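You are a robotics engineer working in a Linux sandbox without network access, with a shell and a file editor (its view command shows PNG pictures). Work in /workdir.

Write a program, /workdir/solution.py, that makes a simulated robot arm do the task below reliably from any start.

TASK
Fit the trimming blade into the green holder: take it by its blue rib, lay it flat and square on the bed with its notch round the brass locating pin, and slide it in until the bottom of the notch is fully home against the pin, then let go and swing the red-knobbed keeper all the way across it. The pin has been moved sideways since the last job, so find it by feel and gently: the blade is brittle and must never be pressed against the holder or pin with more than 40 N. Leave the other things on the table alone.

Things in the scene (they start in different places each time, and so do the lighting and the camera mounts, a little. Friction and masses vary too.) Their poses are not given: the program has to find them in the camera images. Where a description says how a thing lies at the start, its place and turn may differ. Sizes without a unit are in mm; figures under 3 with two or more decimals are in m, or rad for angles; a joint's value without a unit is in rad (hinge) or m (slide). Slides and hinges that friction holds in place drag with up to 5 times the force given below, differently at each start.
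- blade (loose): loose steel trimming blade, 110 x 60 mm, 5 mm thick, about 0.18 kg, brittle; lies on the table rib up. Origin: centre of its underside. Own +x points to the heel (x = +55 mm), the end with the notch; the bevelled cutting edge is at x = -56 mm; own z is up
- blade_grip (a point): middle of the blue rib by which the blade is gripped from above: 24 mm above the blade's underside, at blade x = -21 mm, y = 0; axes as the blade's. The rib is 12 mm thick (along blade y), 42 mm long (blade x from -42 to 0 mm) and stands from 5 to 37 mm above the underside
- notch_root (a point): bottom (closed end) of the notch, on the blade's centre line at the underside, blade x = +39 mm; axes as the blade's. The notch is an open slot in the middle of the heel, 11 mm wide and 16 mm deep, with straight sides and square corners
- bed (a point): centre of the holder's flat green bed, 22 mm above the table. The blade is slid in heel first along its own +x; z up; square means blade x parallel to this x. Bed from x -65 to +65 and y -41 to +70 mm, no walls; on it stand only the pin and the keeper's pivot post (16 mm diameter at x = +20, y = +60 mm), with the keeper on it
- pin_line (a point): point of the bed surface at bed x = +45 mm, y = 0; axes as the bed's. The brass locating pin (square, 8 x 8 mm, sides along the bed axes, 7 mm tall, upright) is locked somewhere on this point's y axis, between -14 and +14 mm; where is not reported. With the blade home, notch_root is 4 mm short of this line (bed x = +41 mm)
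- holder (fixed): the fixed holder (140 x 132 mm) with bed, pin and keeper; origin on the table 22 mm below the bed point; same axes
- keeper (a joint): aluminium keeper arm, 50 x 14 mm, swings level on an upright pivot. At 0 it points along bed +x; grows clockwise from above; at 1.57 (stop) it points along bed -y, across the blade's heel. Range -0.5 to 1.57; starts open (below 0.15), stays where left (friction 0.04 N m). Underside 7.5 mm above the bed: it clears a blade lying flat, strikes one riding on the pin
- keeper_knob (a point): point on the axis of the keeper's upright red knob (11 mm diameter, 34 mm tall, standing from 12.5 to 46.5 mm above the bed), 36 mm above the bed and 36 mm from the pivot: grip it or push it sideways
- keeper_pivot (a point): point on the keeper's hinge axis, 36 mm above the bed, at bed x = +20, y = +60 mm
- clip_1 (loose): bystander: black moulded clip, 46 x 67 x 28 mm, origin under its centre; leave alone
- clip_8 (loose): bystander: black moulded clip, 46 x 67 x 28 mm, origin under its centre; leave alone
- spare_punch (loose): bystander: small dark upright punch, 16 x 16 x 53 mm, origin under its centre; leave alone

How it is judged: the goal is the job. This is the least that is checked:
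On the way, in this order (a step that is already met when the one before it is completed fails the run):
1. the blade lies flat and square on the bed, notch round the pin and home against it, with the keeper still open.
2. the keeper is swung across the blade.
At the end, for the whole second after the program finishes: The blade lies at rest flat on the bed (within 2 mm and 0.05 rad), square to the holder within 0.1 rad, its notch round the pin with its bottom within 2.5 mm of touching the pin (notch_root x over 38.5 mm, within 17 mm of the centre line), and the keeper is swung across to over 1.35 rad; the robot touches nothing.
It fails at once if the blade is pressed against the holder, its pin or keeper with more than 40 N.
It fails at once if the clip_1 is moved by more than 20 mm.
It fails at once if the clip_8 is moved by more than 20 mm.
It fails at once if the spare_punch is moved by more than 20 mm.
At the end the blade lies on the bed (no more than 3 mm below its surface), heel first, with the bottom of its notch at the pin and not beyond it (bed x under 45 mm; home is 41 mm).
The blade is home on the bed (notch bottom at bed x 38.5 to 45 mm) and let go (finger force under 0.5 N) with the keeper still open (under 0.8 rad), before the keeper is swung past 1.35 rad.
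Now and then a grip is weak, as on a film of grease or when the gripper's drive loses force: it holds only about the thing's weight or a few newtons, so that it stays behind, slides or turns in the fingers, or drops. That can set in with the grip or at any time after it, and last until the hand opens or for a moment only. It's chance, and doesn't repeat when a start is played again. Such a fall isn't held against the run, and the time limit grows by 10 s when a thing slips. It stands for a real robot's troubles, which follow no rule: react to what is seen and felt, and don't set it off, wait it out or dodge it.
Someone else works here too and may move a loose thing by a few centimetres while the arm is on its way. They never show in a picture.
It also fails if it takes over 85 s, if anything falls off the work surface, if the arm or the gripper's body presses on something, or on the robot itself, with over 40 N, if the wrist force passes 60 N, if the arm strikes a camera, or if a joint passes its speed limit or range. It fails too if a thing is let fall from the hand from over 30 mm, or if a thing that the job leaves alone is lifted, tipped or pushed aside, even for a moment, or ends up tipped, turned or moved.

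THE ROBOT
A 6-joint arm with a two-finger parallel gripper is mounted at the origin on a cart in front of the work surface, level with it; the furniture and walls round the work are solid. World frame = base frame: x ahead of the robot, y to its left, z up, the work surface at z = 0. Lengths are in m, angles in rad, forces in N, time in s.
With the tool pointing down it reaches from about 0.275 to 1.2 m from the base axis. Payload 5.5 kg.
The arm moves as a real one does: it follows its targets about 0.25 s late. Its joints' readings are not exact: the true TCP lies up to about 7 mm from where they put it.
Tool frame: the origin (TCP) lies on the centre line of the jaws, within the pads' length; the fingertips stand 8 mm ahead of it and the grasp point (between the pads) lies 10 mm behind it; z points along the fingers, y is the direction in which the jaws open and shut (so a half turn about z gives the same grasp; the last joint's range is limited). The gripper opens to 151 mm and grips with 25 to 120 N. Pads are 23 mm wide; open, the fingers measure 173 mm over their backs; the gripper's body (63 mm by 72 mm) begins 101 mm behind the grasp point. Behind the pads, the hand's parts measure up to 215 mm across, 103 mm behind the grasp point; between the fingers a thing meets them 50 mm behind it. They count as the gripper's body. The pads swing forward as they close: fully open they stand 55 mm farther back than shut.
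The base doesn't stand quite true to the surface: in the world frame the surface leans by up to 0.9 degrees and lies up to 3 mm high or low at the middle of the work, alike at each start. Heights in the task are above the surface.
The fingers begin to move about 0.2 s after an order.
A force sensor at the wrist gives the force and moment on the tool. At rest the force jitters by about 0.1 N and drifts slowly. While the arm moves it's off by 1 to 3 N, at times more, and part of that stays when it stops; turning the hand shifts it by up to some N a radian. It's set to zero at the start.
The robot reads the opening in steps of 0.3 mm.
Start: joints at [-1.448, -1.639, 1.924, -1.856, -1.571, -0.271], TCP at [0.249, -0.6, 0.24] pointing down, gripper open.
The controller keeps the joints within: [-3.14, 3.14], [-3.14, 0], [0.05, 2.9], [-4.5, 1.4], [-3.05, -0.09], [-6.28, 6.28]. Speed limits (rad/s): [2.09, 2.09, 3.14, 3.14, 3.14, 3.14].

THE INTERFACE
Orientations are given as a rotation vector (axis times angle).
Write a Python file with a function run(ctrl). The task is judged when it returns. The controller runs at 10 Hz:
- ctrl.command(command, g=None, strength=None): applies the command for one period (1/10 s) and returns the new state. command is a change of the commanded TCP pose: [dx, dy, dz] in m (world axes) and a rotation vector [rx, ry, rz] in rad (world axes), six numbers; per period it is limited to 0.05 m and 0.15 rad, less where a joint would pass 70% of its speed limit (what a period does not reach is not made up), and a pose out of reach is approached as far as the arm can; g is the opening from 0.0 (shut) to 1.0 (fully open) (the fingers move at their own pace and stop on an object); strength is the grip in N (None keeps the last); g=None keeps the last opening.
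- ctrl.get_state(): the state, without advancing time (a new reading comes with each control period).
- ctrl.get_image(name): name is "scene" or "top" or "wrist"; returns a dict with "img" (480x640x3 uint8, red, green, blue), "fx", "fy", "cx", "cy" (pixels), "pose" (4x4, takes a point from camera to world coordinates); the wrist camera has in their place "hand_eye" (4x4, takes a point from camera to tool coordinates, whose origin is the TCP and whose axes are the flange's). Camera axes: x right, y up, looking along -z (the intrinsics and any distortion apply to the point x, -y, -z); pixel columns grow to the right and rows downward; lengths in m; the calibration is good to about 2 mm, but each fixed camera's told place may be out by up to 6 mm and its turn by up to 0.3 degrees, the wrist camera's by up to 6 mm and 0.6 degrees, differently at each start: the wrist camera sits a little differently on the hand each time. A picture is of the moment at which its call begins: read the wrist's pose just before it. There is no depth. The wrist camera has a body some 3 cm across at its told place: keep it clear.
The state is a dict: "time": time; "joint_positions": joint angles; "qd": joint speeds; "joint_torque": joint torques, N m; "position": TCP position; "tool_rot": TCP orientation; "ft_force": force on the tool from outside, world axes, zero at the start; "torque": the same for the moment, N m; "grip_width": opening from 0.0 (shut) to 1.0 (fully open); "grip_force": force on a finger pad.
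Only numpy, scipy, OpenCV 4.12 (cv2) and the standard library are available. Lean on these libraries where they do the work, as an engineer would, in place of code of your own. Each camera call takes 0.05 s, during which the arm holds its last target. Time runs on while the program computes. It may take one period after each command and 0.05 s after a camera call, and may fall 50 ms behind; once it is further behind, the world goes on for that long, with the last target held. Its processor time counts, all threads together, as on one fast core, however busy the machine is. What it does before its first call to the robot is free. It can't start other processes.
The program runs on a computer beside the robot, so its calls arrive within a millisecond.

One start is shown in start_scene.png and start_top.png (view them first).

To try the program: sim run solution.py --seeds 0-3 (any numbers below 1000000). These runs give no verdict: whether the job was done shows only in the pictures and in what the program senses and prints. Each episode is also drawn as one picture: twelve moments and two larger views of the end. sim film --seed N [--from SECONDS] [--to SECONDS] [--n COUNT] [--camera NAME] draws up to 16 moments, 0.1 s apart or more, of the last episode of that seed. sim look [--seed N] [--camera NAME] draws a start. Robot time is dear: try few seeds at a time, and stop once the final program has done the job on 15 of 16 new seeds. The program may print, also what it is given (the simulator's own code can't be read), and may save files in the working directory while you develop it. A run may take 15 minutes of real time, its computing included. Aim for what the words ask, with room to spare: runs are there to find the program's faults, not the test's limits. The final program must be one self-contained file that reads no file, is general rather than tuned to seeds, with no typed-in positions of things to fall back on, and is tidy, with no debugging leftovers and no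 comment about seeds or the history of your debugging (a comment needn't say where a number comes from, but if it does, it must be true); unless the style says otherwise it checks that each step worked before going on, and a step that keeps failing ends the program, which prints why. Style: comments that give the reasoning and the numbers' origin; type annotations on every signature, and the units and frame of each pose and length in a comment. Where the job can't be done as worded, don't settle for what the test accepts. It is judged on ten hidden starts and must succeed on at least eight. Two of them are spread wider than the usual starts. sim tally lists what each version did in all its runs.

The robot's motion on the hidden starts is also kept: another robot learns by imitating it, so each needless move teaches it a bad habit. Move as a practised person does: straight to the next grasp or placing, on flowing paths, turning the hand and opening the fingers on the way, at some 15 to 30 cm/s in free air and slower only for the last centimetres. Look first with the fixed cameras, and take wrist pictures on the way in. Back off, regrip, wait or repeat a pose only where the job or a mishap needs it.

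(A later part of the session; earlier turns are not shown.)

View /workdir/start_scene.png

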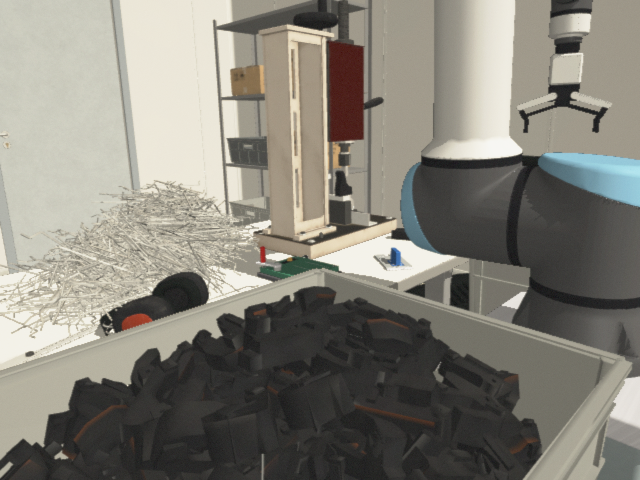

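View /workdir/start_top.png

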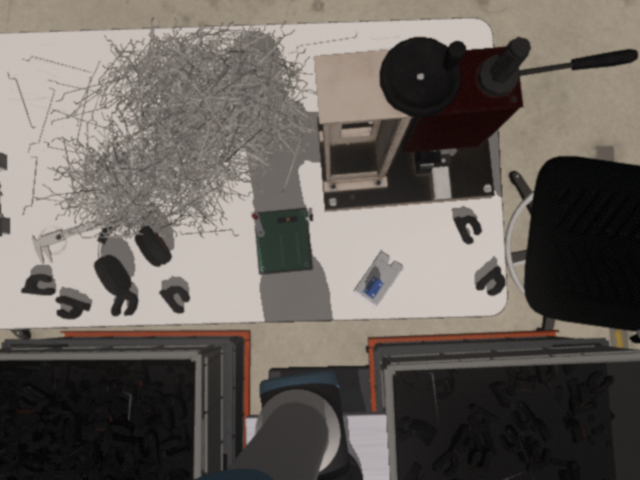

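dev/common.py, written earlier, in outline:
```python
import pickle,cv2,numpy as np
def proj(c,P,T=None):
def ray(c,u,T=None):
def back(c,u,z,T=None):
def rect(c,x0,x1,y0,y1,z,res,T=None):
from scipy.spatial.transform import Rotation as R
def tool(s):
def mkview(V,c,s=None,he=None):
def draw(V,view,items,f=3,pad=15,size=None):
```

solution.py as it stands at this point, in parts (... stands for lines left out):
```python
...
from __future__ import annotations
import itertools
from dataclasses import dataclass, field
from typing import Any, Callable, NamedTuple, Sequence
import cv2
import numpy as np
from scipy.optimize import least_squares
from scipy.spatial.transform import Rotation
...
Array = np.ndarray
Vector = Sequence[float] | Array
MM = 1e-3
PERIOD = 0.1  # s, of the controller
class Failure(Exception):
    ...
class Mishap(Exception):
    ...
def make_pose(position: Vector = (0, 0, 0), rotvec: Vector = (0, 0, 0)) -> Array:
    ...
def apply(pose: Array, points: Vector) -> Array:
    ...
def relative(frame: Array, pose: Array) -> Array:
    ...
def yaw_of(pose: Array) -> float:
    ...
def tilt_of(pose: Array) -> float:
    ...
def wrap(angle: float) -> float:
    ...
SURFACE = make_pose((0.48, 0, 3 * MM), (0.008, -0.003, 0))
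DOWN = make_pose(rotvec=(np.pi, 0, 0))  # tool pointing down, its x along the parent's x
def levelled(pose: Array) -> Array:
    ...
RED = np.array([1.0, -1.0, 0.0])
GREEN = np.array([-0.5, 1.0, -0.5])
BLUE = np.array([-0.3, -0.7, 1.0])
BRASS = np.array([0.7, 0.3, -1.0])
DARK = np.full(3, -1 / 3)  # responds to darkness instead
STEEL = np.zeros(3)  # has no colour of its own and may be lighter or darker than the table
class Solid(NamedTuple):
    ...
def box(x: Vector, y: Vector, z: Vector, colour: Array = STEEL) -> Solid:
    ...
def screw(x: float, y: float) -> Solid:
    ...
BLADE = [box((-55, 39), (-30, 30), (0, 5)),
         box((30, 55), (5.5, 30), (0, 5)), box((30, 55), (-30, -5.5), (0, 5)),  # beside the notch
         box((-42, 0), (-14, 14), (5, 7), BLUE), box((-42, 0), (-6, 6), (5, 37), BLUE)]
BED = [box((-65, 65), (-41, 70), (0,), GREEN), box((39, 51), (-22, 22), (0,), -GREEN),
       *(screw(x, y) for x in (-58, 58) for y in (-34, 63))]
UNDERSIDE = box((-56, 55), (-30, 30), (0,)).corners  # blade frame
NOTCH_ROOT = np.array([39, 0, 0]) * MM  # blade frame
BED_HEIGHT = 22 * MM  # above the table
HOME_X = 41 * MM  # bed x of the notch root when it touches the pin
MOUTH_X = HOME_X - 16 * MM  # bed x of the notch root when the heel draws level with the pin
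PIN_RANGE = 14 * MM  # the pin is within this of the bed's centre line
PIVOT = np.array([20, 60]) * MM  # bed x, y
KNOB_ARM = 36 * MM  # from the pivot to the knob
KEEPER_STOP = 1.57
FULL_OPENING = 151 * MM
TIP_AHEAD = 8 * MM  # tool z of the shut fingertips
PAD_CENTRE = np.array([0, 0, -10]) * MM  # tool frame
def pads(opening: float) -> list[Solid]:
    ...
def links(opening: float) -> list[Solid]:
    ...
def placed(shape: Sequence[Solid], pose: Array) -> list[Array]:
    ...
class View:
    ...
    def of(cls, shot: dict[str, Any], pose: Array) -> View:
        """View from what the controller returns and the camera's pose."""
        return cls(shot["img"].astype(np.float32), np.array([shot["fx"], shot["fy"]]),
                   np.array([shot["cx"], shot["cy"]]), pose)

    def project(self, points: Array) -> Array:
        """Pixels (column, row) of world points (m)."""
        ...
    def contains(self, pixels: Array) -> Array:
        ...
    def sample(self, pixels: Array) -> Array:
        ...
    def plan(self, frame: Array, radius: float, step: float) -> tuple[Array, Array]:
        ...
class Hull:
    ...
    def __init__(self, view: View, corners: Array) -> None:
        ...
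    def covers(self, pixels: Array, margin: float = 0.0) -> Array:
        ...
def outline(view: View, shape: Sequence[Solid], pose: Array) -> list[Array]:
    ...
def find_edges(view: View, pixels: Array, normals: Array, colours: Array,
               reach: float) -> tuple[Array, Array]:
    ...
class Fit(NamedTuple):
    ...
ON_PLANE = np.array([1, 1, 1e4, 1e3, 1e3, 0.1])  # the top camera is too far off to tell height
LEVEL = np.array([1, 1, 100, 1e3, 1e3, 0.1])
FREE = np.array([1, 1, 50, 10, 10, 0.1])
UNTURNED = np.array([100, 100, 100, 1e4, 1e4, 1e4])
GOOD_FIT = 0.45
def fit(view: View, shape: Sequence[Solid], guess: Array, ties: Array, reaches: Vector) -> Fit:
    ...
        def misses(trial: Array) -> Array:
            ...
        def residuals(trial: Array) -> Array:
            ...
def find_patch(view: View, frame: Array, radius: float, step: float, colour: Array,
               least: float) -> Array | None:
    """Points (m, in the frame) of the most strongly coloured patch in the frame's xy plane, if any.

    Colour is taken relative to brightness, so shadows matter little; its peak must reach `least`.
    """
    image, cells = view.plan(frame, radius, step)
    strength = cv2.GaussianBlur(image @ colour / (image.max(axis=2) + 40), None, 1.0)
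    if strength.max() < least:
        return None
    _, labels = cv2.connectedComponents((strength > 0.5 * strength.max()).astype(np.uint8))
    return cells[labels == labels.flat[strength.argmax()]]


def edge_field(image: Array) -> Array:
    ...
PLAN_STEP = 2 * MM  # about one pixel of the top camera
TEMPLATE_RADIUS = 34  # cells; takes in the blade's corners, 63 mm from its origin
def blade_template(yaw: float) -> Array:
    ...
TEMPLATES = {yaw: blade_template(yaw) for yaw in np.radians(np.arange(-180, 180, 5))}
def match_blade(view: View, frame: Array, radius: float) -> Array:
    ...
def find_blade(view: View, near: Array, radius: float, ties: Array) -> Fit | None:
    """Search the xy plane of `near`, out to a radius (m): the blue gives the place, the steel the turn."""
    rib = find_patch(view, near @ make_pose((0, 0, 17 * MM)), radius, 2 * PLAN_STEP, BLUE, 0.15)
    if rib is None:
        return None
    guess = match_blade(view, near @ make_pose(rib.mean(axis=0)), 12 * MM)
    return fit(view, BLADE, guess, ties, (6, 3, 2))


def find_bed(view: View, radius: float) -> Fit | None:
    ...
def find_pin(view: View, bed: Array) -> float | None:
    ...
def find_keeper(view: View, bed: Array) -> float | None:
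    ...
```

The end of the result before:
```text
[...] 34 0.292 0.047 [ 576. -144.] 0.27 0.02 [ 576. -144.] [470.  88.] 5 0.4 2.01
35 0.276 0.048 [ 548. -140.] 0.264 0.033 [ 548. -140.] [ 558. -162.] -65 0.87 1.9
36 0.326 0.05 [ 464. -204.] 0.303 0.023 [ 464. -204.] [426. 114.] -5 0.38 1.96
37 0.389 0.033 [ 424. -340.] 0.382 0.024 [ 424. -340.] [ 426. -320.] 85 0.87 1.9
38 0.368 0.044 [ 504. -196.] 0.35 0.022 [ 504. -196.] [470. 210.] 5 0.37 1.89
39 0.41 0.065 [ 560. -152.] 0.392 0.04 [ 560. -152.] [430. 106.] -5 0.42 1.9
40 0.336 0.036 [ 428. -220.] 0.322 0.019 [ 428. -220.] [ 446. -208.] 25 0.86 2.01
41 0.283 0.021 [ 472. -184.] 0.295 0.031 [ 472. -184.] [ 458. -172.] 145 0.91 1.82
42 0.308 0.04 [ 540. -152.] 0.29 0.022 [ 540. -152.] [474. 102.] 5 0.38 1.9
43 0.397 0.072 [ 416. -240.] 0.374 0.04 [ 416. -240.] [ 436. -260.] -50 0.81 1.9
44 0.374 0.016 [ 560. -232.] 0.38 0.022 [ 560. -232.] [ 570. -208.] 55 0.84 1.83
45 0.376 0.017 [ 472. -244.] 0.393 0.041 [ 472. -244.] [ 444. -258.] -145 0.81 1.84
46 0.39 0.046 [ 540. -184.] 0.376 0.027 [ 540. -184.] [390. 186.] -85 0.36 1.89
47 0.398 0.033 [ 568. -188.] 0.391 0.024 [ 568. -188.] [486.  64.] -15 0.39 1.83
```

```bash
cd /workdir; python3 - <<'E'
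t=open('solution.py').read()
t=t.replace('''        """View from what the controller returns and the camera's pose."""
        return cls(shot["img"].astype(np.float32), np.array([shot["fx"], shot["fy"]]),
                   np.array([shot["cx"], shot["cy"]]), pose)
''','''        """View from what the controller returns and the camera's pose."""
        # The brightest part of any picture is the white table, which shows the light's tint.
        white = np.percentile(shot["img"][::8, ::8], 90, axis=(0, 1)) + 1
        image = cv2.transform(shot["img"].astype(np.float32), np.diag(white.mean() / white))
        return cls(image, np.array([shot["fx"], shot["fy"]]), np.array([shot["cx"], shot["cy"]]), pose)
''')
t=t.replace('''    if strength.max() < least:''','''    strength[np.linalg.norm(apply(frame, cells)[..., :2], axis=2) < 0.3] = 0  # the arm's own blue caps
    if strength.max() < least:''')
t=t.replace("BLUE, 0.15)","BLUE, 0.08)")
t+='''

# -------------------------------------------------------------------------------------------- arm

TRAVEL = 0.26  # m/s in free air
CLIMB = 0.20  # m/s up and down
BRAKING = 0.7  # m/s^2; the acceleration allowed is half as much again, so that braking can keep up
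LEVER = 0.18  # m/rad: weighs turning against travel, and keeps it under 0.15 rad a period
LAG = 0.24  # s by which the arm trails a steadily moving target


def ramp(error: Array, velocity: Array, top_speed: float) -> Array:
    """Next velocity (m/s) on the way to removing an error (m), braking in time to stop on the spot."""
    distance = np.linalg.norm(error) + 1e-9
    stoppable = BRAKING * PERIOD * (np.sqrt(0.25 + 2 * distance / (BRAKING * PERIOD ** 2)) - 0.5)
    change = error / distance * min(top_speed, stoppable, distance / PERIOD) - velocity
    return velocity + change * min(1.0, 1.5 * BRAKING * PERIOD / (np.linalg.norm(change) + 1e-9))


class Arm:
    """Moves the tool one period at a time; velocity carries over, so moves flow into each other.

    The tool is steered in six coordinates: its world position (m), and the lean about world x and y
    and the yaw (rad), each times LEVER. Yaw is not wrapped, so the wrist never winds up.
    """

    def __init__(self, ctrl: Any) -> None:
        self.ctrl = ctrl
        self.state: dict[str, Any] = ctrl.get_state()
        self.heading = yaw_of(self.pose)  # goals are reached at the yaw nearest to this
        self.target = self.coordinates(self.pose)
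        self.velocity = np.zeros(6)
        self.jaws = self.opening  # m, the opening ordered
        self.strength = 25.0  # N, the grip ordered
        self.force_zero = np.zeros(3)

    @property
    def pose(self) -> Array:
        """Measured pose of the tool."""
        return make_pose(self.state["position"], self.state["tool_rot"])

    @property
    def opening(self) -> float:
        """Measured opening (m)."""
        return self.state["grip_width"] * FULL_OPENING

    @property
    def force(self) -> Array:
        """Force on the tool since the last tare (N, world axes)."""
        return self.state["ft_force"] - self.force_zero

    def tare(self) -> None:
        """Take the present force as zero; the reading shifts as the arm moves and turns."""
        self.force_zero = np.array(self.state["ft_force"])

    def coordinates(self, pose: Array) -> Array:
        """Steering coordinates of a tool pose."""
        yaw = self.heading + wrap(yaw_of(pose) - self.heading)
        lean = pose[:3, :3] @ (make_pose(rotvec=(0, 0, yaw)) @ DOWN)[:3, :3].T
        return np.r_[pose[:3, 3], LEVER * Rotation.from_matrix(lean).as_rotvec()[:2], LEVER * yaw]

    def step(self, change: Array) -> None:
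        """Change the target coordinates over one period."""
        old, new = (Rotation.from_rotvec([*turn[:2], 0]) * Rotation.from_euler("z", turn[2])
                    for turn in (self.target[3:] / LEVER, (self.target + change)[3:] / LEVER))
        self.target, self.velocity = self.target + change, change / PERIOD
        self.state = self.ctrl.command(np.r_[change[:3], (new * old.inv()).as_rotvec()],
                                       self.jaws / FULL_OPENING, self.strength)

    def hold(self) -> None:
        """Keep the target for one period."""
        self.step(np.zeros(6))

    def steer(self, goal: Array, height: float = 0.0, speed: float = TRAVEL, climb: float = CLIMB) -> None:
        """One period's move towards a height (m) above a tool pose, at up to these speeds (m/s)."""
        error = self.coordinates(goal) - self.target
        error[2] += height
        velocity = np.zeros(6)
        for axes, top_speed in (([0, 1, 3, 4, 5], speed), ([2], climb)):
            velocity[axes] = ramp(error[axes], self.velocity[axes], top_speed)
        self.step(velocity * PERIOD)

    def aside(self, goal: Array) -> float:
        """How far (m) the target still is from being straight above a tool pose, turning included."""
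        return float(np.linalg.norm(np.delete(self.coordinates(goal) - self.target, 2)))

    def distance(self, goal: Array) -> float:
        """How far (m) the tool really is from a pose, turning included."""
        error = self.coordinates(goal) - self.coordinates(self.pose)
        error[5] = LEVER * wrap(error[5] / LEVER)
        return float(np.linalg.norm(error))

    def lead(self) -> Array:
        """Target position minus measured position (m, world axes).

        The servo acts as a spring of some 15 N/mm, so a short lead bounds the force of a contact.
        """
        return self.target[:3] - self.state["position"]

    def creep(self, direction: Array, lead: float) -> Array:
        """A period's shift (m, world axes) along a unit direction, keeping within a lead (m)."""
        return direction * np.clip(lead - self.lead() @ direction + lead * PERIOD / LAG,
                                   0, lead * PERIOD / LAG)

    def shift(self, offset: Array) -> None:
        """Shift the target position (m, world axes) over one period."""
        self.step(np.r_[offset, 0, 0, 0])

    def ease(self) -> None:
        """Draw the target back to where the tool is, which takes the load off a contact."""
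        self.shift(-self.lead())

    def periods(self, seconds: float, doing: str) -> range:
        """Counts the periods of a step and raises Failure if it takes longer than it may."""
        deadline = self.state["time"] + seconds
        for count in itertools.count():
            if self.state["time"] > deadline:
                raise Failure(f"took over {seconds:g} s {doing}")
            yield count


# -------------------------------------------------------------------------------------------- job

OPEN = 34 * MM  # 11 mm clear of either side of the rib, yet within the blade's width
GRIP = 40.0  # N
# Tool pose in the blade frame: towards the rib's heel end, which is nearest the blade's centre of
# mass, with the fingertips 7 mm above the rib's foot and the camera over the heel.
GRASP = make_pose((-15 * MM, 0, 22 * MM)) @ DOWN
CARRY_HEIGHT = 75 * MM  # underside above the table: clears the punch (53 mm) and the knob (68.5 mm)
START_X = MOUTH_X - 4 * MM  # bed x of the notch root as the blade is laid down
LOOK_EVERY = 3  # periods; each picture holds the target for 0.05 s
BUMP = 12.0  # N: more than the sensor's error in motion, so something is in the way
TRIES = 5


class Job:
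    """What is known about the scene, and the steps that do the job."""

    def __init__(self, ctrl: Any) -> None:
        self.ctrl = ctrl
        self.arm = Arm(ctrl)
        view = self.top_view()
        bed, blade = find_bed(view, 0.42), find_blade(view, SURFACE, 0.42, ON_PLANE)
        if bed is None:
            raise Failure("the top camera does not show the green holder with its red knob")
        if blade is None:
            raise Failure("the top camera does not show the blade's blue rib")
        self.bed, self.blade = bed.pose, blade.pose  # the blade's pose is as last seen
        self.pin_y: float | None = None  # m, bed frame
        self.keeper = find_keeper(view, self.bed)  # rad
        self.in_hand = np.linalg.inv(GRASP)  # the held blade's pose in the tool frame
        self.as_gripped = self.in_hand  # the same, just after the fingers shut
        self.pad_offsets: list[Array] = []  # m, tool frame: where the pads seem to be, less where they are

    # ---- looking

    def top_view(self) -> View:
        """A picture from the top camera."""
        shot = self.ctrl.get_image("top")
        return View.of(shot, shot["pose"])

    def wrist_view(self, calibrate: bool = False) -> View:
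        """A picture from the wrist camera, whose told place is corrected by where the pads appear."""
        tool, opening = self.arm.pose, self.arm.opening
        shot = self.ctrl.get_image("wrist")
        view = View.of(shot, tool @ shot["hand_eye"])
        if calibrate and abs(opening - OPEN) < MM:
            seen = fit(view, pads(opening), tool, UNTURNED, (16, 6, 2))
            if seen.quality > GOOD_FIT:
                self.pad_offsets.append(relative(tool, seen.pose)[:3, 3])
        if self.pad_offsets:
            view.pose = tool @ make_pose(-np.median(self.pad_offsets, axis=0)) @ shot["hand_eye"]
        view.blockers = placed(pads(opening) + links(opening), tool)
        return view

    def see_loose_blade(self, view: View, search: bool = True) -> bool:
        """Update the blade's pose; searching round it catches a blade that has been moved."""
        best = fit(view, BLADE, self.blade, FREE, (10, 4, 2))
        if search and best.quality < 0.8:
            x, y, _ = apply(relative(SURFACE, self.blade), GRASP[:3, 3])
            for height in (0, BED_HEIGHT):
                found = find_blade(view, SURFACE @ make_pose((x, y, height)), 0.15, FREE)
                if found is not None and found.quality > best.quality + 0.05:
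                    best = found
        if best.quality > GOOD_FIT:
            # A small tilt is the picture's noise, a large one a blade that lies propped on something.
            flat = tilt_of(relative(SURFACE, best.pose)) < 0.07
            self.blade = fit(view, BLADE, levelled(best.pose), LEVEL, (2,)).pose if flat else best.pose
        return best.quality > GOOD_FIT

    def see_held_blade(self, view: View) -> None:
        """Update the blade's pose in the hand; raises Mishap if it is gone."""
        tool = self.arm.pose
        seen = fit(view, BLADE, tool @ self.in_hand, FREE, (8, 4, 2))
        if seen.quality < 0.7:
            # A slipping blade pitches about the pads, which may take it out of the fit's reach.
            fits = [fit(view, BLADE, tool @ pitched(self.in_hand, angle), FREE, (16, 8, 4, 2))
                    for angle in (0, -0.25, 0.25)]
            seen = max(seen, *fits, key=lambda found: found.quality)
        if seen.quality < GOOD_FIT:
            raise Mishap("the blade is no longer to be seen in the hand")
        self.blade, self.in_hand = seen.pose, relative(tool, seen.pose)

    def see_holder(self, view: View) -> bool:
        """Update the bed's pose, the pin's place and the keeper's angle."""
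        view.blockers += placed(BLADE, self.blade)
        seen = fit(view, BED, self.bed, LEVEL, (3, 2))
        if seen.quality < 0.6:  # the top camera and the arm can disagree by two centimetres
            seen = max(seen, fit(view, BED, self.bed, LEVEL, (30, 15, 6, 2)), key=lambda found: found.quality)
        if seen.quality < 0.3:
            return False
        self.bed = levelled(seen.pose)
        pin_y, keeper = find_pin(view, self.bed), find_keeper(view, self.bed)
        self.pin_y = self.pin_y if pin_y is None else pin_y
        self.keeper = self.keeper if keeper is None else keeper
        return True

    def slipped(self) -> bool:
        """Whether the blade has moved in the fingers since they shut."""
        moved = relative(self.as_gripped, self.in_hand)
        return tilt_of(moved) > 0.06 or np.linalg.norm(apply(moved, GRASP[:3, 3]) - GRASP[:3, 3]) > 3 * MM

    def check_held(self) -> None:
        """Raises Mishap if the fingers have shut on nothing."""
        if self.arm.opening < 6 * MM:  # half the rib's thickness
            raise Mishap("the blade is not between the fingers")

    # ---- the blade

    def pick(self) -> None:
        """Swoop down on the rib, following the blade in the wrist pictures, and grip it."""
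        arm = self.arm
        arm.jaws, arm.strength = OPEN, GRIP
        # Turn the short way, unless that leaves well over half a turn to make with the blade.
        arm.heading += wrap(yaw_of(self.blade) - arm.heading)
        if abs(arm.heading - yaw_of(self.bed)) > np.pi + 0.3:
            arm.heading = yaw_of(self.bed) + wrap(arm.heading - yaw_of(self.bed))
        arm.tare()
        seen = False
        for count in arm.periods(12, "reaching for the blade"):
            goal = self.blade @ GRASP
            aside, above = arm.aside(goal), arm.pose[2, 3] - goal[2, 3]
            if count % LOOK_EVERY == 0 and aside < 0.2 and above > 8 * MM:
                seen = self.see_loose_blade(self.wrist_view(calibrate=True))
                goal = self.blade @ GRASP
                aside = arm.aside(goal)
            if arm.distance(goal) < 3 * MM:  # the last millimetres pass while the fingers start
                break
            if above < 0.04 and arm.force[2] > BUMP:
                raise Mishap("the fingers came down on something")
            # A funnel over the rib: steep at the bottom, and above the bystanders farther out.
            height = min(5 * max(aside - 2 * MM, 0), 0.07 + 0.3 * aside) if seen else 0.07 + 0.3 * aside
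            arm.steer(goal, min(height, max(arm.target[2] - goal[2, 3], 0.07)))
        arm.jaws = 0.0
        for count in range(12):
            arm.steer(goal)
            if arm.opening < 14 * MM and arm.state["grip_force"] > GRIP / 2:
                break
        self.check_held()
        self.in_hand = np.linalg.inv(GRASP)
        self.see_held_blade(self.wrist_view())
        self.as_gripped = self.in_hand

    def tool_for(self, blade: Array) -> Array:
        """Tool pose, square to the table, that puts the held blade's notch where a blade pose has it.

        A blade that has pitched in the fingers is taken as it will lie once pressed flat again.
        """
        in_hand = pitched(self.in_hand, pitch_of(self.in_hand))
        tool = levelled(blade @ make_pose(rotvec=(0, 0, yaw_of(in_hand)))) @ DOWN
        tool[:3, 3] += apply(blade, NOTCH_ROOT) - apply(tool @ in_hand, NOTCH_ROOT)
        return tool

    def start_pose(self) -> Array:
        """Blade pose on the bed from which it is slid home; in line with the pin if that was seen."""
        aim = 0.0 if self.pin_y is None else self.pin_y
        return self.bed @ make_pose(np.array([START_X, aim, 0]) - NOTCH_ROOT)

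    def droop(self, place: Array) -> float:
        """How far (m) the blade's lowest corner hangs below a place when the tool is set for it."""
        return max(0.0, -apply(relative(place, self.tool_for(place) @ self.in_hand), UNDERSIDE)[:, 2].min())

    def carry(self) -> None:
        """Lift the blade, take it over to the holder and lay it on the bed, just short of the pin.

        If it slips while it is still over the place it came from, it goes back down there.
        """
        arm, origin = self.arm, self.blade
        rise = CARRY_HEIGHT - relative(SURFACE, origin)[2, 3]
        lifted = arm.pose
        for count in arm.periods(4, "lifting the blade"):
            arm.steer(lifted, rise)
            self.check_held()
            if arm.target[2] > lifted[2, 3] + rise - 15 * MM:  # the rest is made up as it gathers way
                break
        self.see_held_blade(self.wrist_view())
        if self.slipped():
            self.lay_down(lambda: origin, on_bed=False)
        else:
            arm.heading = yaw_of(self.bed)
            self.lay_down(self.start_pose, on_bed=True)
        if self.slipped():
            raise Mishap("the blade slipped in the fingers")

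    def lay_down(self, place: Callable[[], Array], on_bed: bool) -> None:
        """Bring the held blade over a place, whose pose may be refined on the way, and touch down."""
        arm, margin = self.arm, 2 * MM
        arm.tare()
        seen = not on_bed
        for count in arm.periods(12, "carrying the blade"):
            self.check_held()
            if count % LOOK_EVERY == LOOK_EVERY - 1:
                view = self.wrist_view()
                self.see_held_blade(view)
                if on_bed and arm.aside(self.tool_for(place())) < 0.1:
                    seen = self.see_holder(view) or seen
            goal, droop = self.tool_for(place()), self.droop(place())
            ceiling = CARRY_HEIGHT - relative(SURFACE, place())[2, 3]
            height = min(5 * max(arm.aside(goal) - 2 * MM, 0), ceiling) if seen else ceiling
            if seen and arm.aside(goal) < 2 * MM and arm.pose[2, 3] - goal[2, 3] < droop + margin + 1.5 * MM:
                break
            if arm.force[2] > BUMP:
                raise Mishap("the blade met something on its way down")
            arm.steer(goal, droop + max(height, margin))
        # Pressing a drooping blade flat turns it in the fingers, which takes more force.
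        touch = 2.5 if droop < 4 * MM else 14.0
        arm.tare()
        for _ in arm.periods(8, "feeling for the surface"):
            gap = arm.pose[2, 3] - goal[2, 3]
            if arm.force[2] > touch:
                return
            if gap < -4 * MM:
                raise Mishap("no firm contact where the blade should have touched down")
            arm.shift(arm.creep(-SURFACE[:3, 2], 0.9 * MM + 0.15 * max(gap - margin, 0)))

    def notch(self) -> Array:
        """Position (m, bed frame) of the held blade's notch root."""
        return apply(relative(self.bed, self.arm.pose @ self.in_hand), NOTCH_ROOT)

    def slide(self, along: float, across: float, floor: float) -> Array:
        """One period of sliding the blade on the bed; returns the force on it (N, bed axes).

        It creeps forward with a lead `along` and shifts sideways by `across` (both m), bearing on
        the bed with about 2 N but never sinking below the world height `floor` (m).
        """
        arm, axes = self.arm, self.bed[:3, :3]
        rise = np.clip((arm.force @ axes[:, 2] - 2.0) * 0.015 * MM, -0.1 * MM, 0.2 * MM)
        rise = max(rise, floor - arm.target[2])
        arm.shift(arm.creep(axes[:, 0], along) + axes @ (0, across, rise))
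        self.check_held()
        return arm.force @ axes

    def slide_home(self) -> None:
        """Slide the blade forward until the bottom of its notch is felt against the pin."""
        arm = self.arm
        floor = arm.target[2] - MM
        aim = apply(relative(self.bed, self.start_pose()), NOTCH_ROOT)[1]
        force = np.zeros(3)
        for count in arm.periods(25, "sliding the blade home"):
            if count % (2 * LOOK_EVERY) == 0:
                view = self.wrist_view()
                self.see_held_blade(view)
                self.see_holder(view)
                if self.slipped():
                    raise Mishap("the blade slipped in the fingers")
            x, y, _ = self.notch()
            if force[0] < -4.5:
                if x > HOME_X - 3 * MM:
                    return
                if abs(x - MOUTH_X) > 4 * MM:
                    raise Mishap("the blade jammed on its way in")
                self.feel_for_pin(floor)
                force = np.zeros(3)
                continue
            if x > HOME_X + 3 * MM:
                raise Mishap("the pin was not felt at the bottom of the notch")
            if x < MOUTH_X - 1.5 * MM and self.pin_y is not None:
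                across = 0.5 * (self.pin_y - y - arm.lead() @ self.bed[:3, 1])
            else:  # give way to the sides of the notch
                across = 0.03 * MM * force[1]
            # Slow wherever the pin may be met: at the heel, and at the bottom of the notch.
            free = HOME_X - x - 1.5 * MM if x > MOUTH_X + MM else 0.0
            force = self.slide(1.3 * MM + 0.5 * max(free, 0), np.clip(across, -MM, MM), floor)

    def feel_for_pin(self, floor: float) -> None:
        """With the heel against the pin, run it sideways until the notch drops over the pin."""
        raise Mishap("todo")

    def release(self) -> None:
        """Take the load off the blade and let go of it."""
        arm = self.arm
        arm.jaws = OPEN
        arm.ease()
        for _ in arm.periods(3, "opening the fingers"):
            if arm.opening > OPEN - 12 * MM:
                return
            arm.hold()

    def blade_on_bed(self) -> tuple[Array, bool]:
        """The notch root's position (m, bed frame), and whether the blade lies flat and square."""
        local = relative(self.bed, self.blade)
        notch = apply(local, NOTCH_ROOT)
        return notch, abs(notch[2]) < 2.5 * MM and tilt_of(local) < 0.05 and abs(yaw_of(local)) < 0.06

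    def is_home(self) -> bool:
        """Whether the blade, as last seen, is home round the pin."""
        notch, square = self.blade_on_bed()
        astride = abs(notch[1]) < PIN_RANGE + 3 * MM if self.pin_y is None else abs(notch[1] - self.pin_y) < 3 * MM
        return square and astride and abs(notch[0] - HOME_X) < 1.5 * MM

    def fit_blade(self) -> None:
        """Get the blade home and let go, gripping afresh after any mishap."""
        for _ in range(TRIES):
            try:
                self.pick()
                self.carry()
                self.slide_home()
            except Mishap as mishap:
                print(f"{self.arm.state['time']:.1f} s: {mishap}")
            self.release()
            view = self.wrist_view()
            if self.see_loose_blade(view) and self.see_holder(view) and self.is_home():
                return
            raise Failure("not home")
        raise Failure(f"the blade is not home after {TRIES} tries")

    # ---- the keeper

    def pusher(self, angle: float) -> Array:
        """Tool pose in which the shut fingers just touch the back of the knob at a keeper angle (rad)."""
        radial = np.array([np.cos(angle), -np.sin(angle)])
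        forward = np.array([radial[1], -radial[0]])
        standoff = 17 * MM  # half a pad's width and the knob's radius
        tips = 26 * MM  # above the bed: clear of the keeper's arm, with 20 mm of the knob to push on
        return self.bed @ make_pose((*(PIVOT + KNOB_ARM * radial - standoff * forward), tips + TIP_AHEAD)) @ DOWN

    def swing_keeper(self) -> None:
        """Reach behind the knob and push it round with shut fingers until the stop is felt."""
        arm = self.arm
        angle = self.keeper
        behind = self.pusher(angle) @ make_pose((7 * MM * np.sin(angle), -7 * MM * np.cos(angle), 0))
        over = 32 * MM  # puts the fingertips 11 mm above the knob and 21 mm above the rib
        start = arm.pose
        arm.tare()
        for _ in arm.periods(6, "reaching behind the knob"):
            if arm.distance(behind) < 4 * MM:
                break
            if np.linalg.norm(arm.force) > BUMP:
                arm.ease()
                raise Mishap("the fingers met something on their way behind the knob")
            if arm.jaws > 0 and arm.target[2] < behind[2, 3] + over - 20 * MM:
                arm.steer(start, behind[2, 3] + over - start[2, 3])
            else:
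                arm.jaws = 0.0
                arm.steer(behind, min(5 * max(arm.aside(behind) - 2 * MM, 0), over))
        last = KEEPER_STOP - 3 * MM / KNOB_ARM
        end = self.pusher(last)
        for _ in arm.periods(6, "swinging the keeper"):
            if angle == last and arm.distance(end) < 2 * MM:
                break
            if np.linalg.norm(arm.force) > BUMP + 6:  # the hinge itself drags with up to 5.6 N
                arm.ease()
                raise Mishap("the keeper is blocked")
            arm.steer(self.pusher(angle))
            angle = min(angle + min(0.2, 0.04 + 0.4 * (last - angle)), last)
        for _ in arm.periods(4, "feeling for the keeper's stop"):
            beyond = -relative(self.pusher(KEEPER_STOP), arm.pose)[0, 3]
            if arm.force @ self.bed[:3, 0] > 9 or beyond > 5 * MM:
                break
            arm.shift(arm.creep(-self.bed[:3, 0], 1.5 * MM))
        arm.ease()

    def withdraw(self, height: float) -> None:
        """Rise by a height (m) with the fingers opening, so that the camera sees between them."""
        arm = self.arm
        goal = arm.pose @ make_pose((3 * MM, 0, -height))
        arm.jaws = OPEN
        for _ in arm.periods(4, "withdrawing"):
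            arm.steer(goal)
            if arm.distance(goal) < 5 * MM:
                return

    def close_keeper(self) -> None:
        """Swing the keeper across, withdraw, and check the finished job."""
        for _ in range(3):
            try:
                self.swing_keeper()
            except Mishap as mishap:
                print(f"{self.arm.state['time']:.1f} s: {mishap}")
            self.withdraw(0.07)
            view = self.wrist_view()
            if not (self.see_loose_blade(view, search=False) and self.see_holder(view) and self.is_home()):
                raise Failure("the blade is no longer seen to be home")
            if self.keeper > KEEPER_STOP - 0.12:
                return
        raise Failure(f"the keeper stays at {self.keeper:.2f} rad")


def pitch_of(in_hand: Array) -> float:
    """How far (rad) the heel of a blade droops, from its pose in the tool frame."""
    return float(np.arcsin(in_hand[2, 0]))


def pitched(in_hand: Array, angle: float) -> Array:
    """A blade's pose in the tool frame after its heel has risen by an angle (rad) about the pads."""
    return make_pose(PAD_CENTRE, (0, angle, 0)) @ make_pose(-PAD_CENTRE) @ in_hand


def run(ctrl: Any) -> None:
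    """Do the job, and print how it ended."""
    try:
        job = Job(ctrl)
        job.fit_blade()
        job.close_keeper()
    except Failure as failure:
        print(f"stopped: {failure}")
    else:
        notch, _ = job.blade_on_bed()
        print(f"done: notch root at bed x = {notch[0] / MM:.1f} mm, keeper at {job.keeper:.2f} rad")
'''
open('solution.py','w').write(t)
E
cat > dev/mk.py <<'E'
"""Build a logging copy of solution.py: dev/run.py (optionally with an injected fault appended)."""
import sys
t=open('/workdir/solution.py').read()
t+='''
import pickle,hashlib,time,traceback
_run=run
class _Spy:
    def __init__(s,c): s.c=c;s.log=[];s.ims=[];s.job=None;s.hook=None
    def get_state(s): return s.c.get_state()
    def phase(s):
        import sys
        f=sys._getframe(2);n=[]
        while f:
            if isinstance(f.f_locals.get('self'),Job): n.append(f.f_code.co_name);s.job=f.f_locals['self']
            f=f.f_back
        return '/'.join(n[::-1][1:])
    def command(s,c,g=None,st=None):
        ph=s.phase()
        if s.hook: c,g,st=s.hook(s,ph,c,g,st)
        r=s.c.command(c,g,st);j=s.job
        s.log.append(dict(ph=ph,s=r,target=j.arm.target.copy(),g=g,zero=j.arm.force_zero.copy(),bed=j.bed,blade=j.blade,in_hand=j.in_hand,pin=j.pin_y,keeper=j.keeper,nim=len(s.ims)));return r
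    def get_image(s,n):
        st=s.c.get_state();r=s.c.get_image(n);s.ims.append(dict(name=n,s=st,c=r,fits=[],ph=s.phase()));return r
_fit=fit
HOOK=None
def run(ctrl):
    global fit
    spy=_Spy(ctrl);spy.hook=HOOK
    def fit(view,shape,guess,ties,reaches):
        r=_fit(view,shape,guess,ties,reaches)
        spy.ims[-1]['fits'].append(('blade' if shape is BLADE else 'bed' if shape is BED else 'pads',r.pose,r.quality,view.pose,list(view.blockers),tuple(reaches)));return r
    try: _run(spy)
    except BaseException:
        traceback.print_exc(); raise
    finally:
        h=hashlib.md5(spy.ims[0]['c']['img'].tobytes()).hexdigest()[:6]
        j=spy.job
        print('HASH',h,'bed',j.blade_on_bed()[0]*1e3,'yaw',round(yaw_of(relative(j.bed,j.blade)),3),'pin',j.pin_y,'off',np.round(np.median(j.pad_offsets,axis=0)*1e3,1) if j.pad_offsets else None,len(j.pad_offsets))
        pickle.dump((spy.log,spy.ims),open(f'data/run_{h}.pkl','wb'))
'''
for f in sys.argv[1:]: t+=open(f).read()
open('/workdir/dev/run.py','w').write(t)
E
cat > dev/go.sh <<'E'
#!/bin/bash
cd /workdir; s=$1; shift; python3 dev/mk.py "$@"; sim run dev/run.py --seeds $s | tee log.txt
python3 - <<'P'
import re,os
for blk in re.split(r'(?m)^(?=seed \d+:)',open('log.txt').read()):
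    m=re.match(r'seed (\d+):.*?HASH (\w+)',blk,flags=re.S)
    if m and os.path.exists(f'data/run_{m[2]}.pkl'): os.rename(f'data/run_{m[2]}.pkl',f'data/r{m[1]}.pkl')
P
E
chmod +x dev/go.sh
cat > dev/show.py <<'E'
import sys;sys.path[:0]=['dev','.']
from common import *
import solution as V
np.set_printoptions(precision=1,suppress=True,linewidth=220,floatmode='fixed')
log,ims=pickle.load(open(f'data/r{sys.argv[1]}.pkl','rb'))
t0,t1=(float(a) for a in sys.argv[2:4]) if len(sys.argv)>2 else (0,99)
n=0;pics=[]
def show(i):
    im=ims[i]
    if not t0<=im['s']['time']<=t1: return
    T=tool(im['s']);items=[];txt=''
    for k,p,q,vp,bl,re in im['fits']:
        if k=='pads': txt+=f" | pads {V.relative(T,p)[:3,3]*1e3} q{q:.2f}"
        else:
            l=V.relative(V.SURFACE,p);txt+=f" | {k} {l[:3,3]*1e3} {np.degrees(R.from_matrix(l[:3,:3]).as_euler('ZYX'))} q{q:.2f}"
    print(f"  IMG{i}",txt)
    best={}
    for f in im['fits']:
        if f[0] not in best or f[2]>=best[f[0]][2]-.03: best[f[0]]=f
    view=V.View.of(im['c'],np.eye(4));pic=np.ascontiguousarray(im['c']['img'][...,::-1])
    for k,p,q,vp,bl,re in best.values():
        if k=='pads': continue
        view.pose=vp;view.blockers=bl
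        pts=V.outline(view,V.BLADE if k=='blade' else V.BED,p)[0]
        for u in view.project(V.apply(p,pts)): cv2.circle(pic,tuple(np.round(u).astype(int)),0,(255,0,255),-1)
    cv2.putText(pic,f"{i} t={im['s']['time']:.1f}",(130,20),0,.6,(0,0,255),2);pics.append(pic[:360,120:520])
for e in log:
    while n<e['nim']: show(n);n+=1
    s=e['s']
    if not t0<=s['time']<=t1: continue
    T=tool(s);nt=V.apply(V.relative(e['bed'],T@e['in_hand']),V.NOTCH_ROOT)
    print(f"{s['time']:.2f} {e['ph'][-18:]:18s}",s['position']*1e3,f"{np.degrees(V.yaw_of(T)):.0f} lead",(e['target'][:3]-s['position'])*1e3,'F',(s['ft_force']-e['zero'])@e['bed'][:3,:3],f"w{s['grip_width']*151:.1f} {s['grip_force']:.0f}N",'n',nt*1e3,f"p{np.degrees(V.pitch_of(e['in_hand'])):.1f}",e['pin'] and round(e['pin']*1e3,1),e['keeper'] and round(e['keeper'],2))
while n<len(ims): show(n);n+=1
if pics: sheet(pics,5)
E
dev/go.sh 1; python3 dev/show.py 1
```

```text
seed 1: ran (6.12 s, 0.12 s of it while the program computed)
  peaks (forces smoothed over 0.04 s; joint_speed as a share of its limit): {'wrist_N': 9.94, 'joint_speed': 0.21}
  printed:
    4.4 s: the blade is not between the fingers
    stopped: not home
    HASH 8883e9 bed [ -39.78414866 -168.65018949  -20.73686515] yaw -0.041 pin None off [-2.4 -4.2 -1.5] 5
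seed 1 drawn, picture: /workdir/pics/film_54_1.png
1 run
  IMG0  | bed [18.4 39.3 22.0] [15.5  0.0 -0.0] q0.92 | blade [ -12.9 -140.9    0.0] [12.7  0.0  0.0] q0.99
0.28 pick               [ 249.6 -600.0  240.0] -67 lead [ 3.7  8.3 -0.0] F [-0.1 -0.4 -0.2] w150.9 0N n [-402.5 -601.8  198.8] p-0.0 None -0.43
0.38 pick               [ 250.9 -597.0  240.0] -67 lead [10.0 22.4  0.0] F [-1.4 -0.8 -0.6] w150.9 0N n [-399.9 -599.2  198.8] p-0.0 None -0.43
0.47 pick               [ 254.6 -588.8  240.0] -65 lead [15.7 35.4 -0.0] F [-0.0  0.0  0.6] w141.1 0N n [-392.7 -592.1  198.7] p-0.0 None -0.43
0.57 pick               [ 260.8 -575.2  240.1] -63 lead [18.9 43.0 -0.0] F [1.0 0.6 1.5] w127.1 0N n [-380.9 -580.2  198.6] p-0.0 None -0.43
0.68 pick               [ 268.8 -558.0  240.1] -60 lead [20.4 47.0 -3.7] F [-0.8  0.3 -0.8] w109.8 0N n [-365.9 -565.1  198.5] p-0.0 None -0.43
0.78 pick               [ 277.6 -538.8  239.0] -57 lead [ 21.0  49.1 -10.1] F [ 0.4  0.7 -1.8] w89.7 0N n [-349.2 -548.1  197.2] p-0.0 None -0.43
0.88 pick               [ 286.7 -518.6  235.6] -53 lead [ 21.3  50.0 -14.4] F [-0.3  0.1  0.1] w72.6 0N n [-331.9 -529.9  193.5] p-0.0 None -0.43
0.97 pick               [ 296.1 -497.8  230.1] -49 lead [ 21.4  50.4 -16.7] F [ 1.3 -0.6 -0.2] w56.7 0N n [-314.2 -511.0  187.8] p-0.0 None -0.43
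1.07 pick               [ 305.5 -476.8  223.5] -46 lead [ 21.4  50.6 -17.8] F [-1.0  1.3  0.6] w40.5 0N n [-296.4 -491.8  181.0] p-0.0 None -0.43
1.18 pick               [ 315.0 -455.7  216.2] -42 lead [ 21.4  50.7 -18.4] F [-1.6  0.3 -1.8] w34.1 0N n [-278.7 -472.2  173.5] p-0.0 None -0.43
1.27 pick               [ 324.5 -434.5  208.7] -38 lead [ 21.4  50.8 -18.6] F [1.0 1.2 1.1] w34.1 0N n [-261.0 -452.4  165.7] p-0.0 None -0.43
1.38 pick               [ 333.9 -413.3  201.0] -35 lead [ 21.3  50.8 -18.7] F [1.6 1.0 1.0] w34.1 0N n [-243.6 -432.4  157.8] p-0.0 None -0.43
1.48 pick               [ 343.4 -392.1  193.2] -31 lead [ 21.3  50.8 -18.7] F [1.4 1.2 0.4] w34.1 0N n [-226.2 -412.2  149.8] p-0.0 None -0.43
1.57 pick               [ 352.9 -371.0  185.4] -27 lead [ 21.3  50.8 -18.7] F [ 0.2  1.8 -1.5] w34.1 0N n [-209.0 -391.9  141.7] p-0.0 None -0.43
1.68 pick               [ 362.4 -349.8  177.6] -23 lead [ 21.2  50.9 -18.7] F [-1.1  1.6  0.3] w34.1 0N n [-191.9 -371.4  133.7] p-0.0 None -0.43
  IMG1  | pads [-2.5 -4.2 -1.7] q0.56 | blade [  -7.7 -149.8   -2.1] [12.4 -0.5 -0.8] q0.85 | blade [  -7.6 -149.0   -3.3] [12.6 -0.0 -0.0] q0.86
1.82 pick               [ 375.3 -320.4  166.6] -18 lead [ 18.7  42.0 -18.1] F [1.0 1.3 2.0] w34.1 0N n [-168.8 -342.6  122.4] p-0.0 None -0.43
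1.93 pick               [ 383.4 -303.0  159.4] -15 lead [ 21.0  45.3 -19.9] F [ 1.2 -0.2  0.9] w34.1 0N n [-154.8 -325.6  115.1] p-0.0 None -0.43
2.02 pick               [ 392.5 -284.5  151.2] -12 lead [ 22.3  47.4 -20.1] F [-0.2  0.3 -0.6] w34.1 0N n [-139.6 -307.5  106.7] p-0.0 None -0.43
  IMG2  | pads [-2.4 -4.2 -0.7] q0.57 | blade [  -7.3 -149.1   -4.1] [12.5 -0.6  1.1] q0.92 | blade [  -7.4 -149.9   -2.3] [12.6 -0.0  0.0] q0.83
2.17 pick               [ 405.9 -257.4  139.6] -7 lead [ 19.5  40.8 -16.0] F [ 2.5  1.7 -0.8] w34.1 0N n [-117.6 -280.7   94.8] p-0.0 None -0.43
2.27 pick               [ 414.3 -240.7  132.8] -4 lead [ 21.6  44.6 -16.9] F [1.8 0.3 1.3] w34.1 0N n [-104.0 -264.2   87.9] p-0.0 None -0.43
2.38 pick               [ 423.6 -222.7  125.8] -0 lead [ 22.1  45.7 -17.6] F [0.5 1.0 1.3] w34.1 0N n [ -89.3 -246.3   80.7] p-0.0 None -0.43
  IMG3  | pads [-2.7 -4.2 -1.5] q0.53 | blade [  -6.9 -151.2   -0.1] [13.0  1.9  1.6] q0.98 | blade [  -6.8 -151.4    0.3] [12.7  0.0  0.0] q0.92
2.52 pick               [ 436.8 -196.7  115.6] 5 lead [ 16.4  32.6 -12.9] F [0.3 2.3 1.3] w34.1 0N n [ -68.7 -220.4   70.3] p-0.0 None -0.43
2.62 pick               [ 444.0 -183.0  109.8] 7 lead [ 13.6  26.5 -22.9] F [1.1 1.5 1.9] w34.1 0N n [ -57.8 -206.7   64.3] p-0.0 None -0.43
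2.73 pick               [ 450.2 -171.9  101.0] 9 lead [  8.3  17.0 -34.2] F [ 0.8 -0.2  1.7] w34.1 0N n [ -48.5 -195.6   55.5] p-0.0 None -0.43
  IMG4  | pads [-2.4 -4.2 -2.0] q0.51 | blade [  -6.0 -151.4    1.1] [12.7 -0.6  0.6] q0.94 | blade [  -6.0 -151.5    0.9] [12.8 -0.0  0.0] q0.92
2.88 pick               [ 455.7 -161.5   82.0] 11 lead [  3.6   6.5 -35.1] F [0.7 1.9 0.2] w34.1 0N n [ -40.4 -185.3   36.3] p-0.0 None -0.43
2.98 pick               [ 457.7 -158.4   68.0] 12 lead [  1.6   3.5 -35.6] F [-0.6  1.2 -0.0] w34.1 0N n [ -37.7 -182.4   22.4] p-0.0 None -0.43
3.08 pick               [ 458.8 -156.8   53.3] 12 lead [  0.5   1.9 -28.4] F [ 0.1  0.4 -0.9] w34.1 0N n [ -36.3 -180.9    7.6] p-0.0 None -0.43
  IMG5  | pads [-1.8 -4.2  0.6] q0.52 | blade [  -5.8 -151.4    1.0] [12.6 -1.3  0.6] q0.87 | blade [  -6.0 -151.5    0.1] [12.8 -0.0  0.0] q0.88
3.23 pick               [ 459.1 -155.6   36.3] 13 lead [  0.2   0.6 -12.5] F [ 1.4  0.7 -1.3] w34.1 0N n [ -35.7 -179.7   -9.4] p-0.0 None -0.43
3.33 pick               [ 459.2 -155.2   30.1] 13 lead [ 0.2  0.2 -6.4] F [ 0.1  1.0 -0.6] w34.1 0N n [ -35.6 -179.4  -15.6] p-0.0 None -0.43
3.42 pick               [ 459.2 -155.1   26.9] 13 lead [ 0.1  0.1 -3.1] F [0.9 0.9 0.0] w34.1 0N n [ -35.5 -179.2  -18.8] p-0.0 None -0.43
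3.52 pick               [ 459.2 -155.0   25.2] 13 lead [ 0.1  0.0 -1.5] F [ 0.2  1.0 -0.2] w34.1 0N n [ -35.5 -179.2  -20.5] p-0.0 None -0.43
3.62 pick               [ 459.3 -155.0   24.5] 13 lead [ 0.0  0.0 -0.7] F [ 0.8  0.7 -0.4] w34.1 0N n [ -35.4 -179.2  -21.2] p-0.0 None -0.43
3.73 pick               [ 459.3 -155.0   24.1] 13 lead [ 0.0 -0.0 -0.3] F [ 0.9  0.9 -0.3] w34.1 0N n [ -35.4 -179.2  -21.6] p-0.0 None -0.43
3.83 pick               [ 459.3 -155.0   23.9] 13 lead [ 0.0 -0.0 -0.1] F [ 0.7  0.9 -0.5] w19.6 0N n [ -35.4 -179.2  -21.8] p-0.0 None -0.43
3.92 pick               [ 459.7 -155.3   24.2] 13 lead [-0.3  0.3 -0.5] F [-0.6  1.8  5.9] w9.8 40N n [ -35.2 -179.6  -21.4] p-0.0 None -0.43
  IMG6  | blade [  -5.4 -151.8    1.9] [12.9  1.3  0.9] q0.85
4.08 carry              [ 459.5 -155.2   24.4] 13 lead [ 0.2 -0.2  9.9] F [ 0.6  1.1 -2.5] w9.8 39N n [ -35.0 -179.3  -20.8] p1.3 None -0.43
4.17 carry              [ 459.1 -154.9   27.6] 13 lead [ 0.5 -0.5 26.7] F [ 0.5  0.8 -2.9] w10.1 34N n [ -35.3 -178.9  -17.6] p1.3 None -0.43
4.28 carry              [ 459.3 -155.1   37.0] 13 lead [ 0.3 -0.3 37.3] F [ 1.2  0.6 -2.3] w10.3 20N n [ -35.1 -179.1   -8.2] p1.3 None -0.43
4.38 carry              [ 459.8 -155.4   51.3] 13 lead [-0.1  0.1 37.8] F [0.9 0.1 1.0] w5.3 0N n [ -34.7 -179.4    6.1] p1.3 None -0.43
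4.47 release            [ 460.4 -156.0   65.4] 13 lead [ -0.6   0.5 -14.1] F [0.4 0.5 3.6] w0.0 0N n [ -34.2 -180.0   20.3] p1.3 None -0.43
4.58 release            [ 460.7 -156.2   65.7] 13 lead [ -1.0   0.8 -14.4] F [1.2 0.2 1.4] w0.0 0N n [ -33.9 -180.4   20.6] p1.3 None -0.43
4.67 release            [ 460.1 -155.7   59.7] 13 lead [-0.3  0.2 -8.4] F [ 0.4 -0.1 -0.6] w14.2 0N n [ -34.4 -179.7   14.5] p1.3 None -0.43
4.78 release            [ 459.8 -155.5   55.6] 13 lead [-0.1  0.1 -4.3] F [0.5 0.6 0.2] w30.5 0N n [ -34.6 -179.5   10.5] p1.3 None -0.43
  IMG7  | blade [  -6.4 -151.8    1.6] [13.0 -1.8  0.3] q0.89 | blade [  -6.7 -151.8    1.2] [13.1 -0.0  0.0] q0.86 | bed [18.6 38.6 22.0] [15.6  0.0 -0.0] q0.02 | bed [24.9 30.1 22.0] [15.4 -0.0  0.0] q0.97
```

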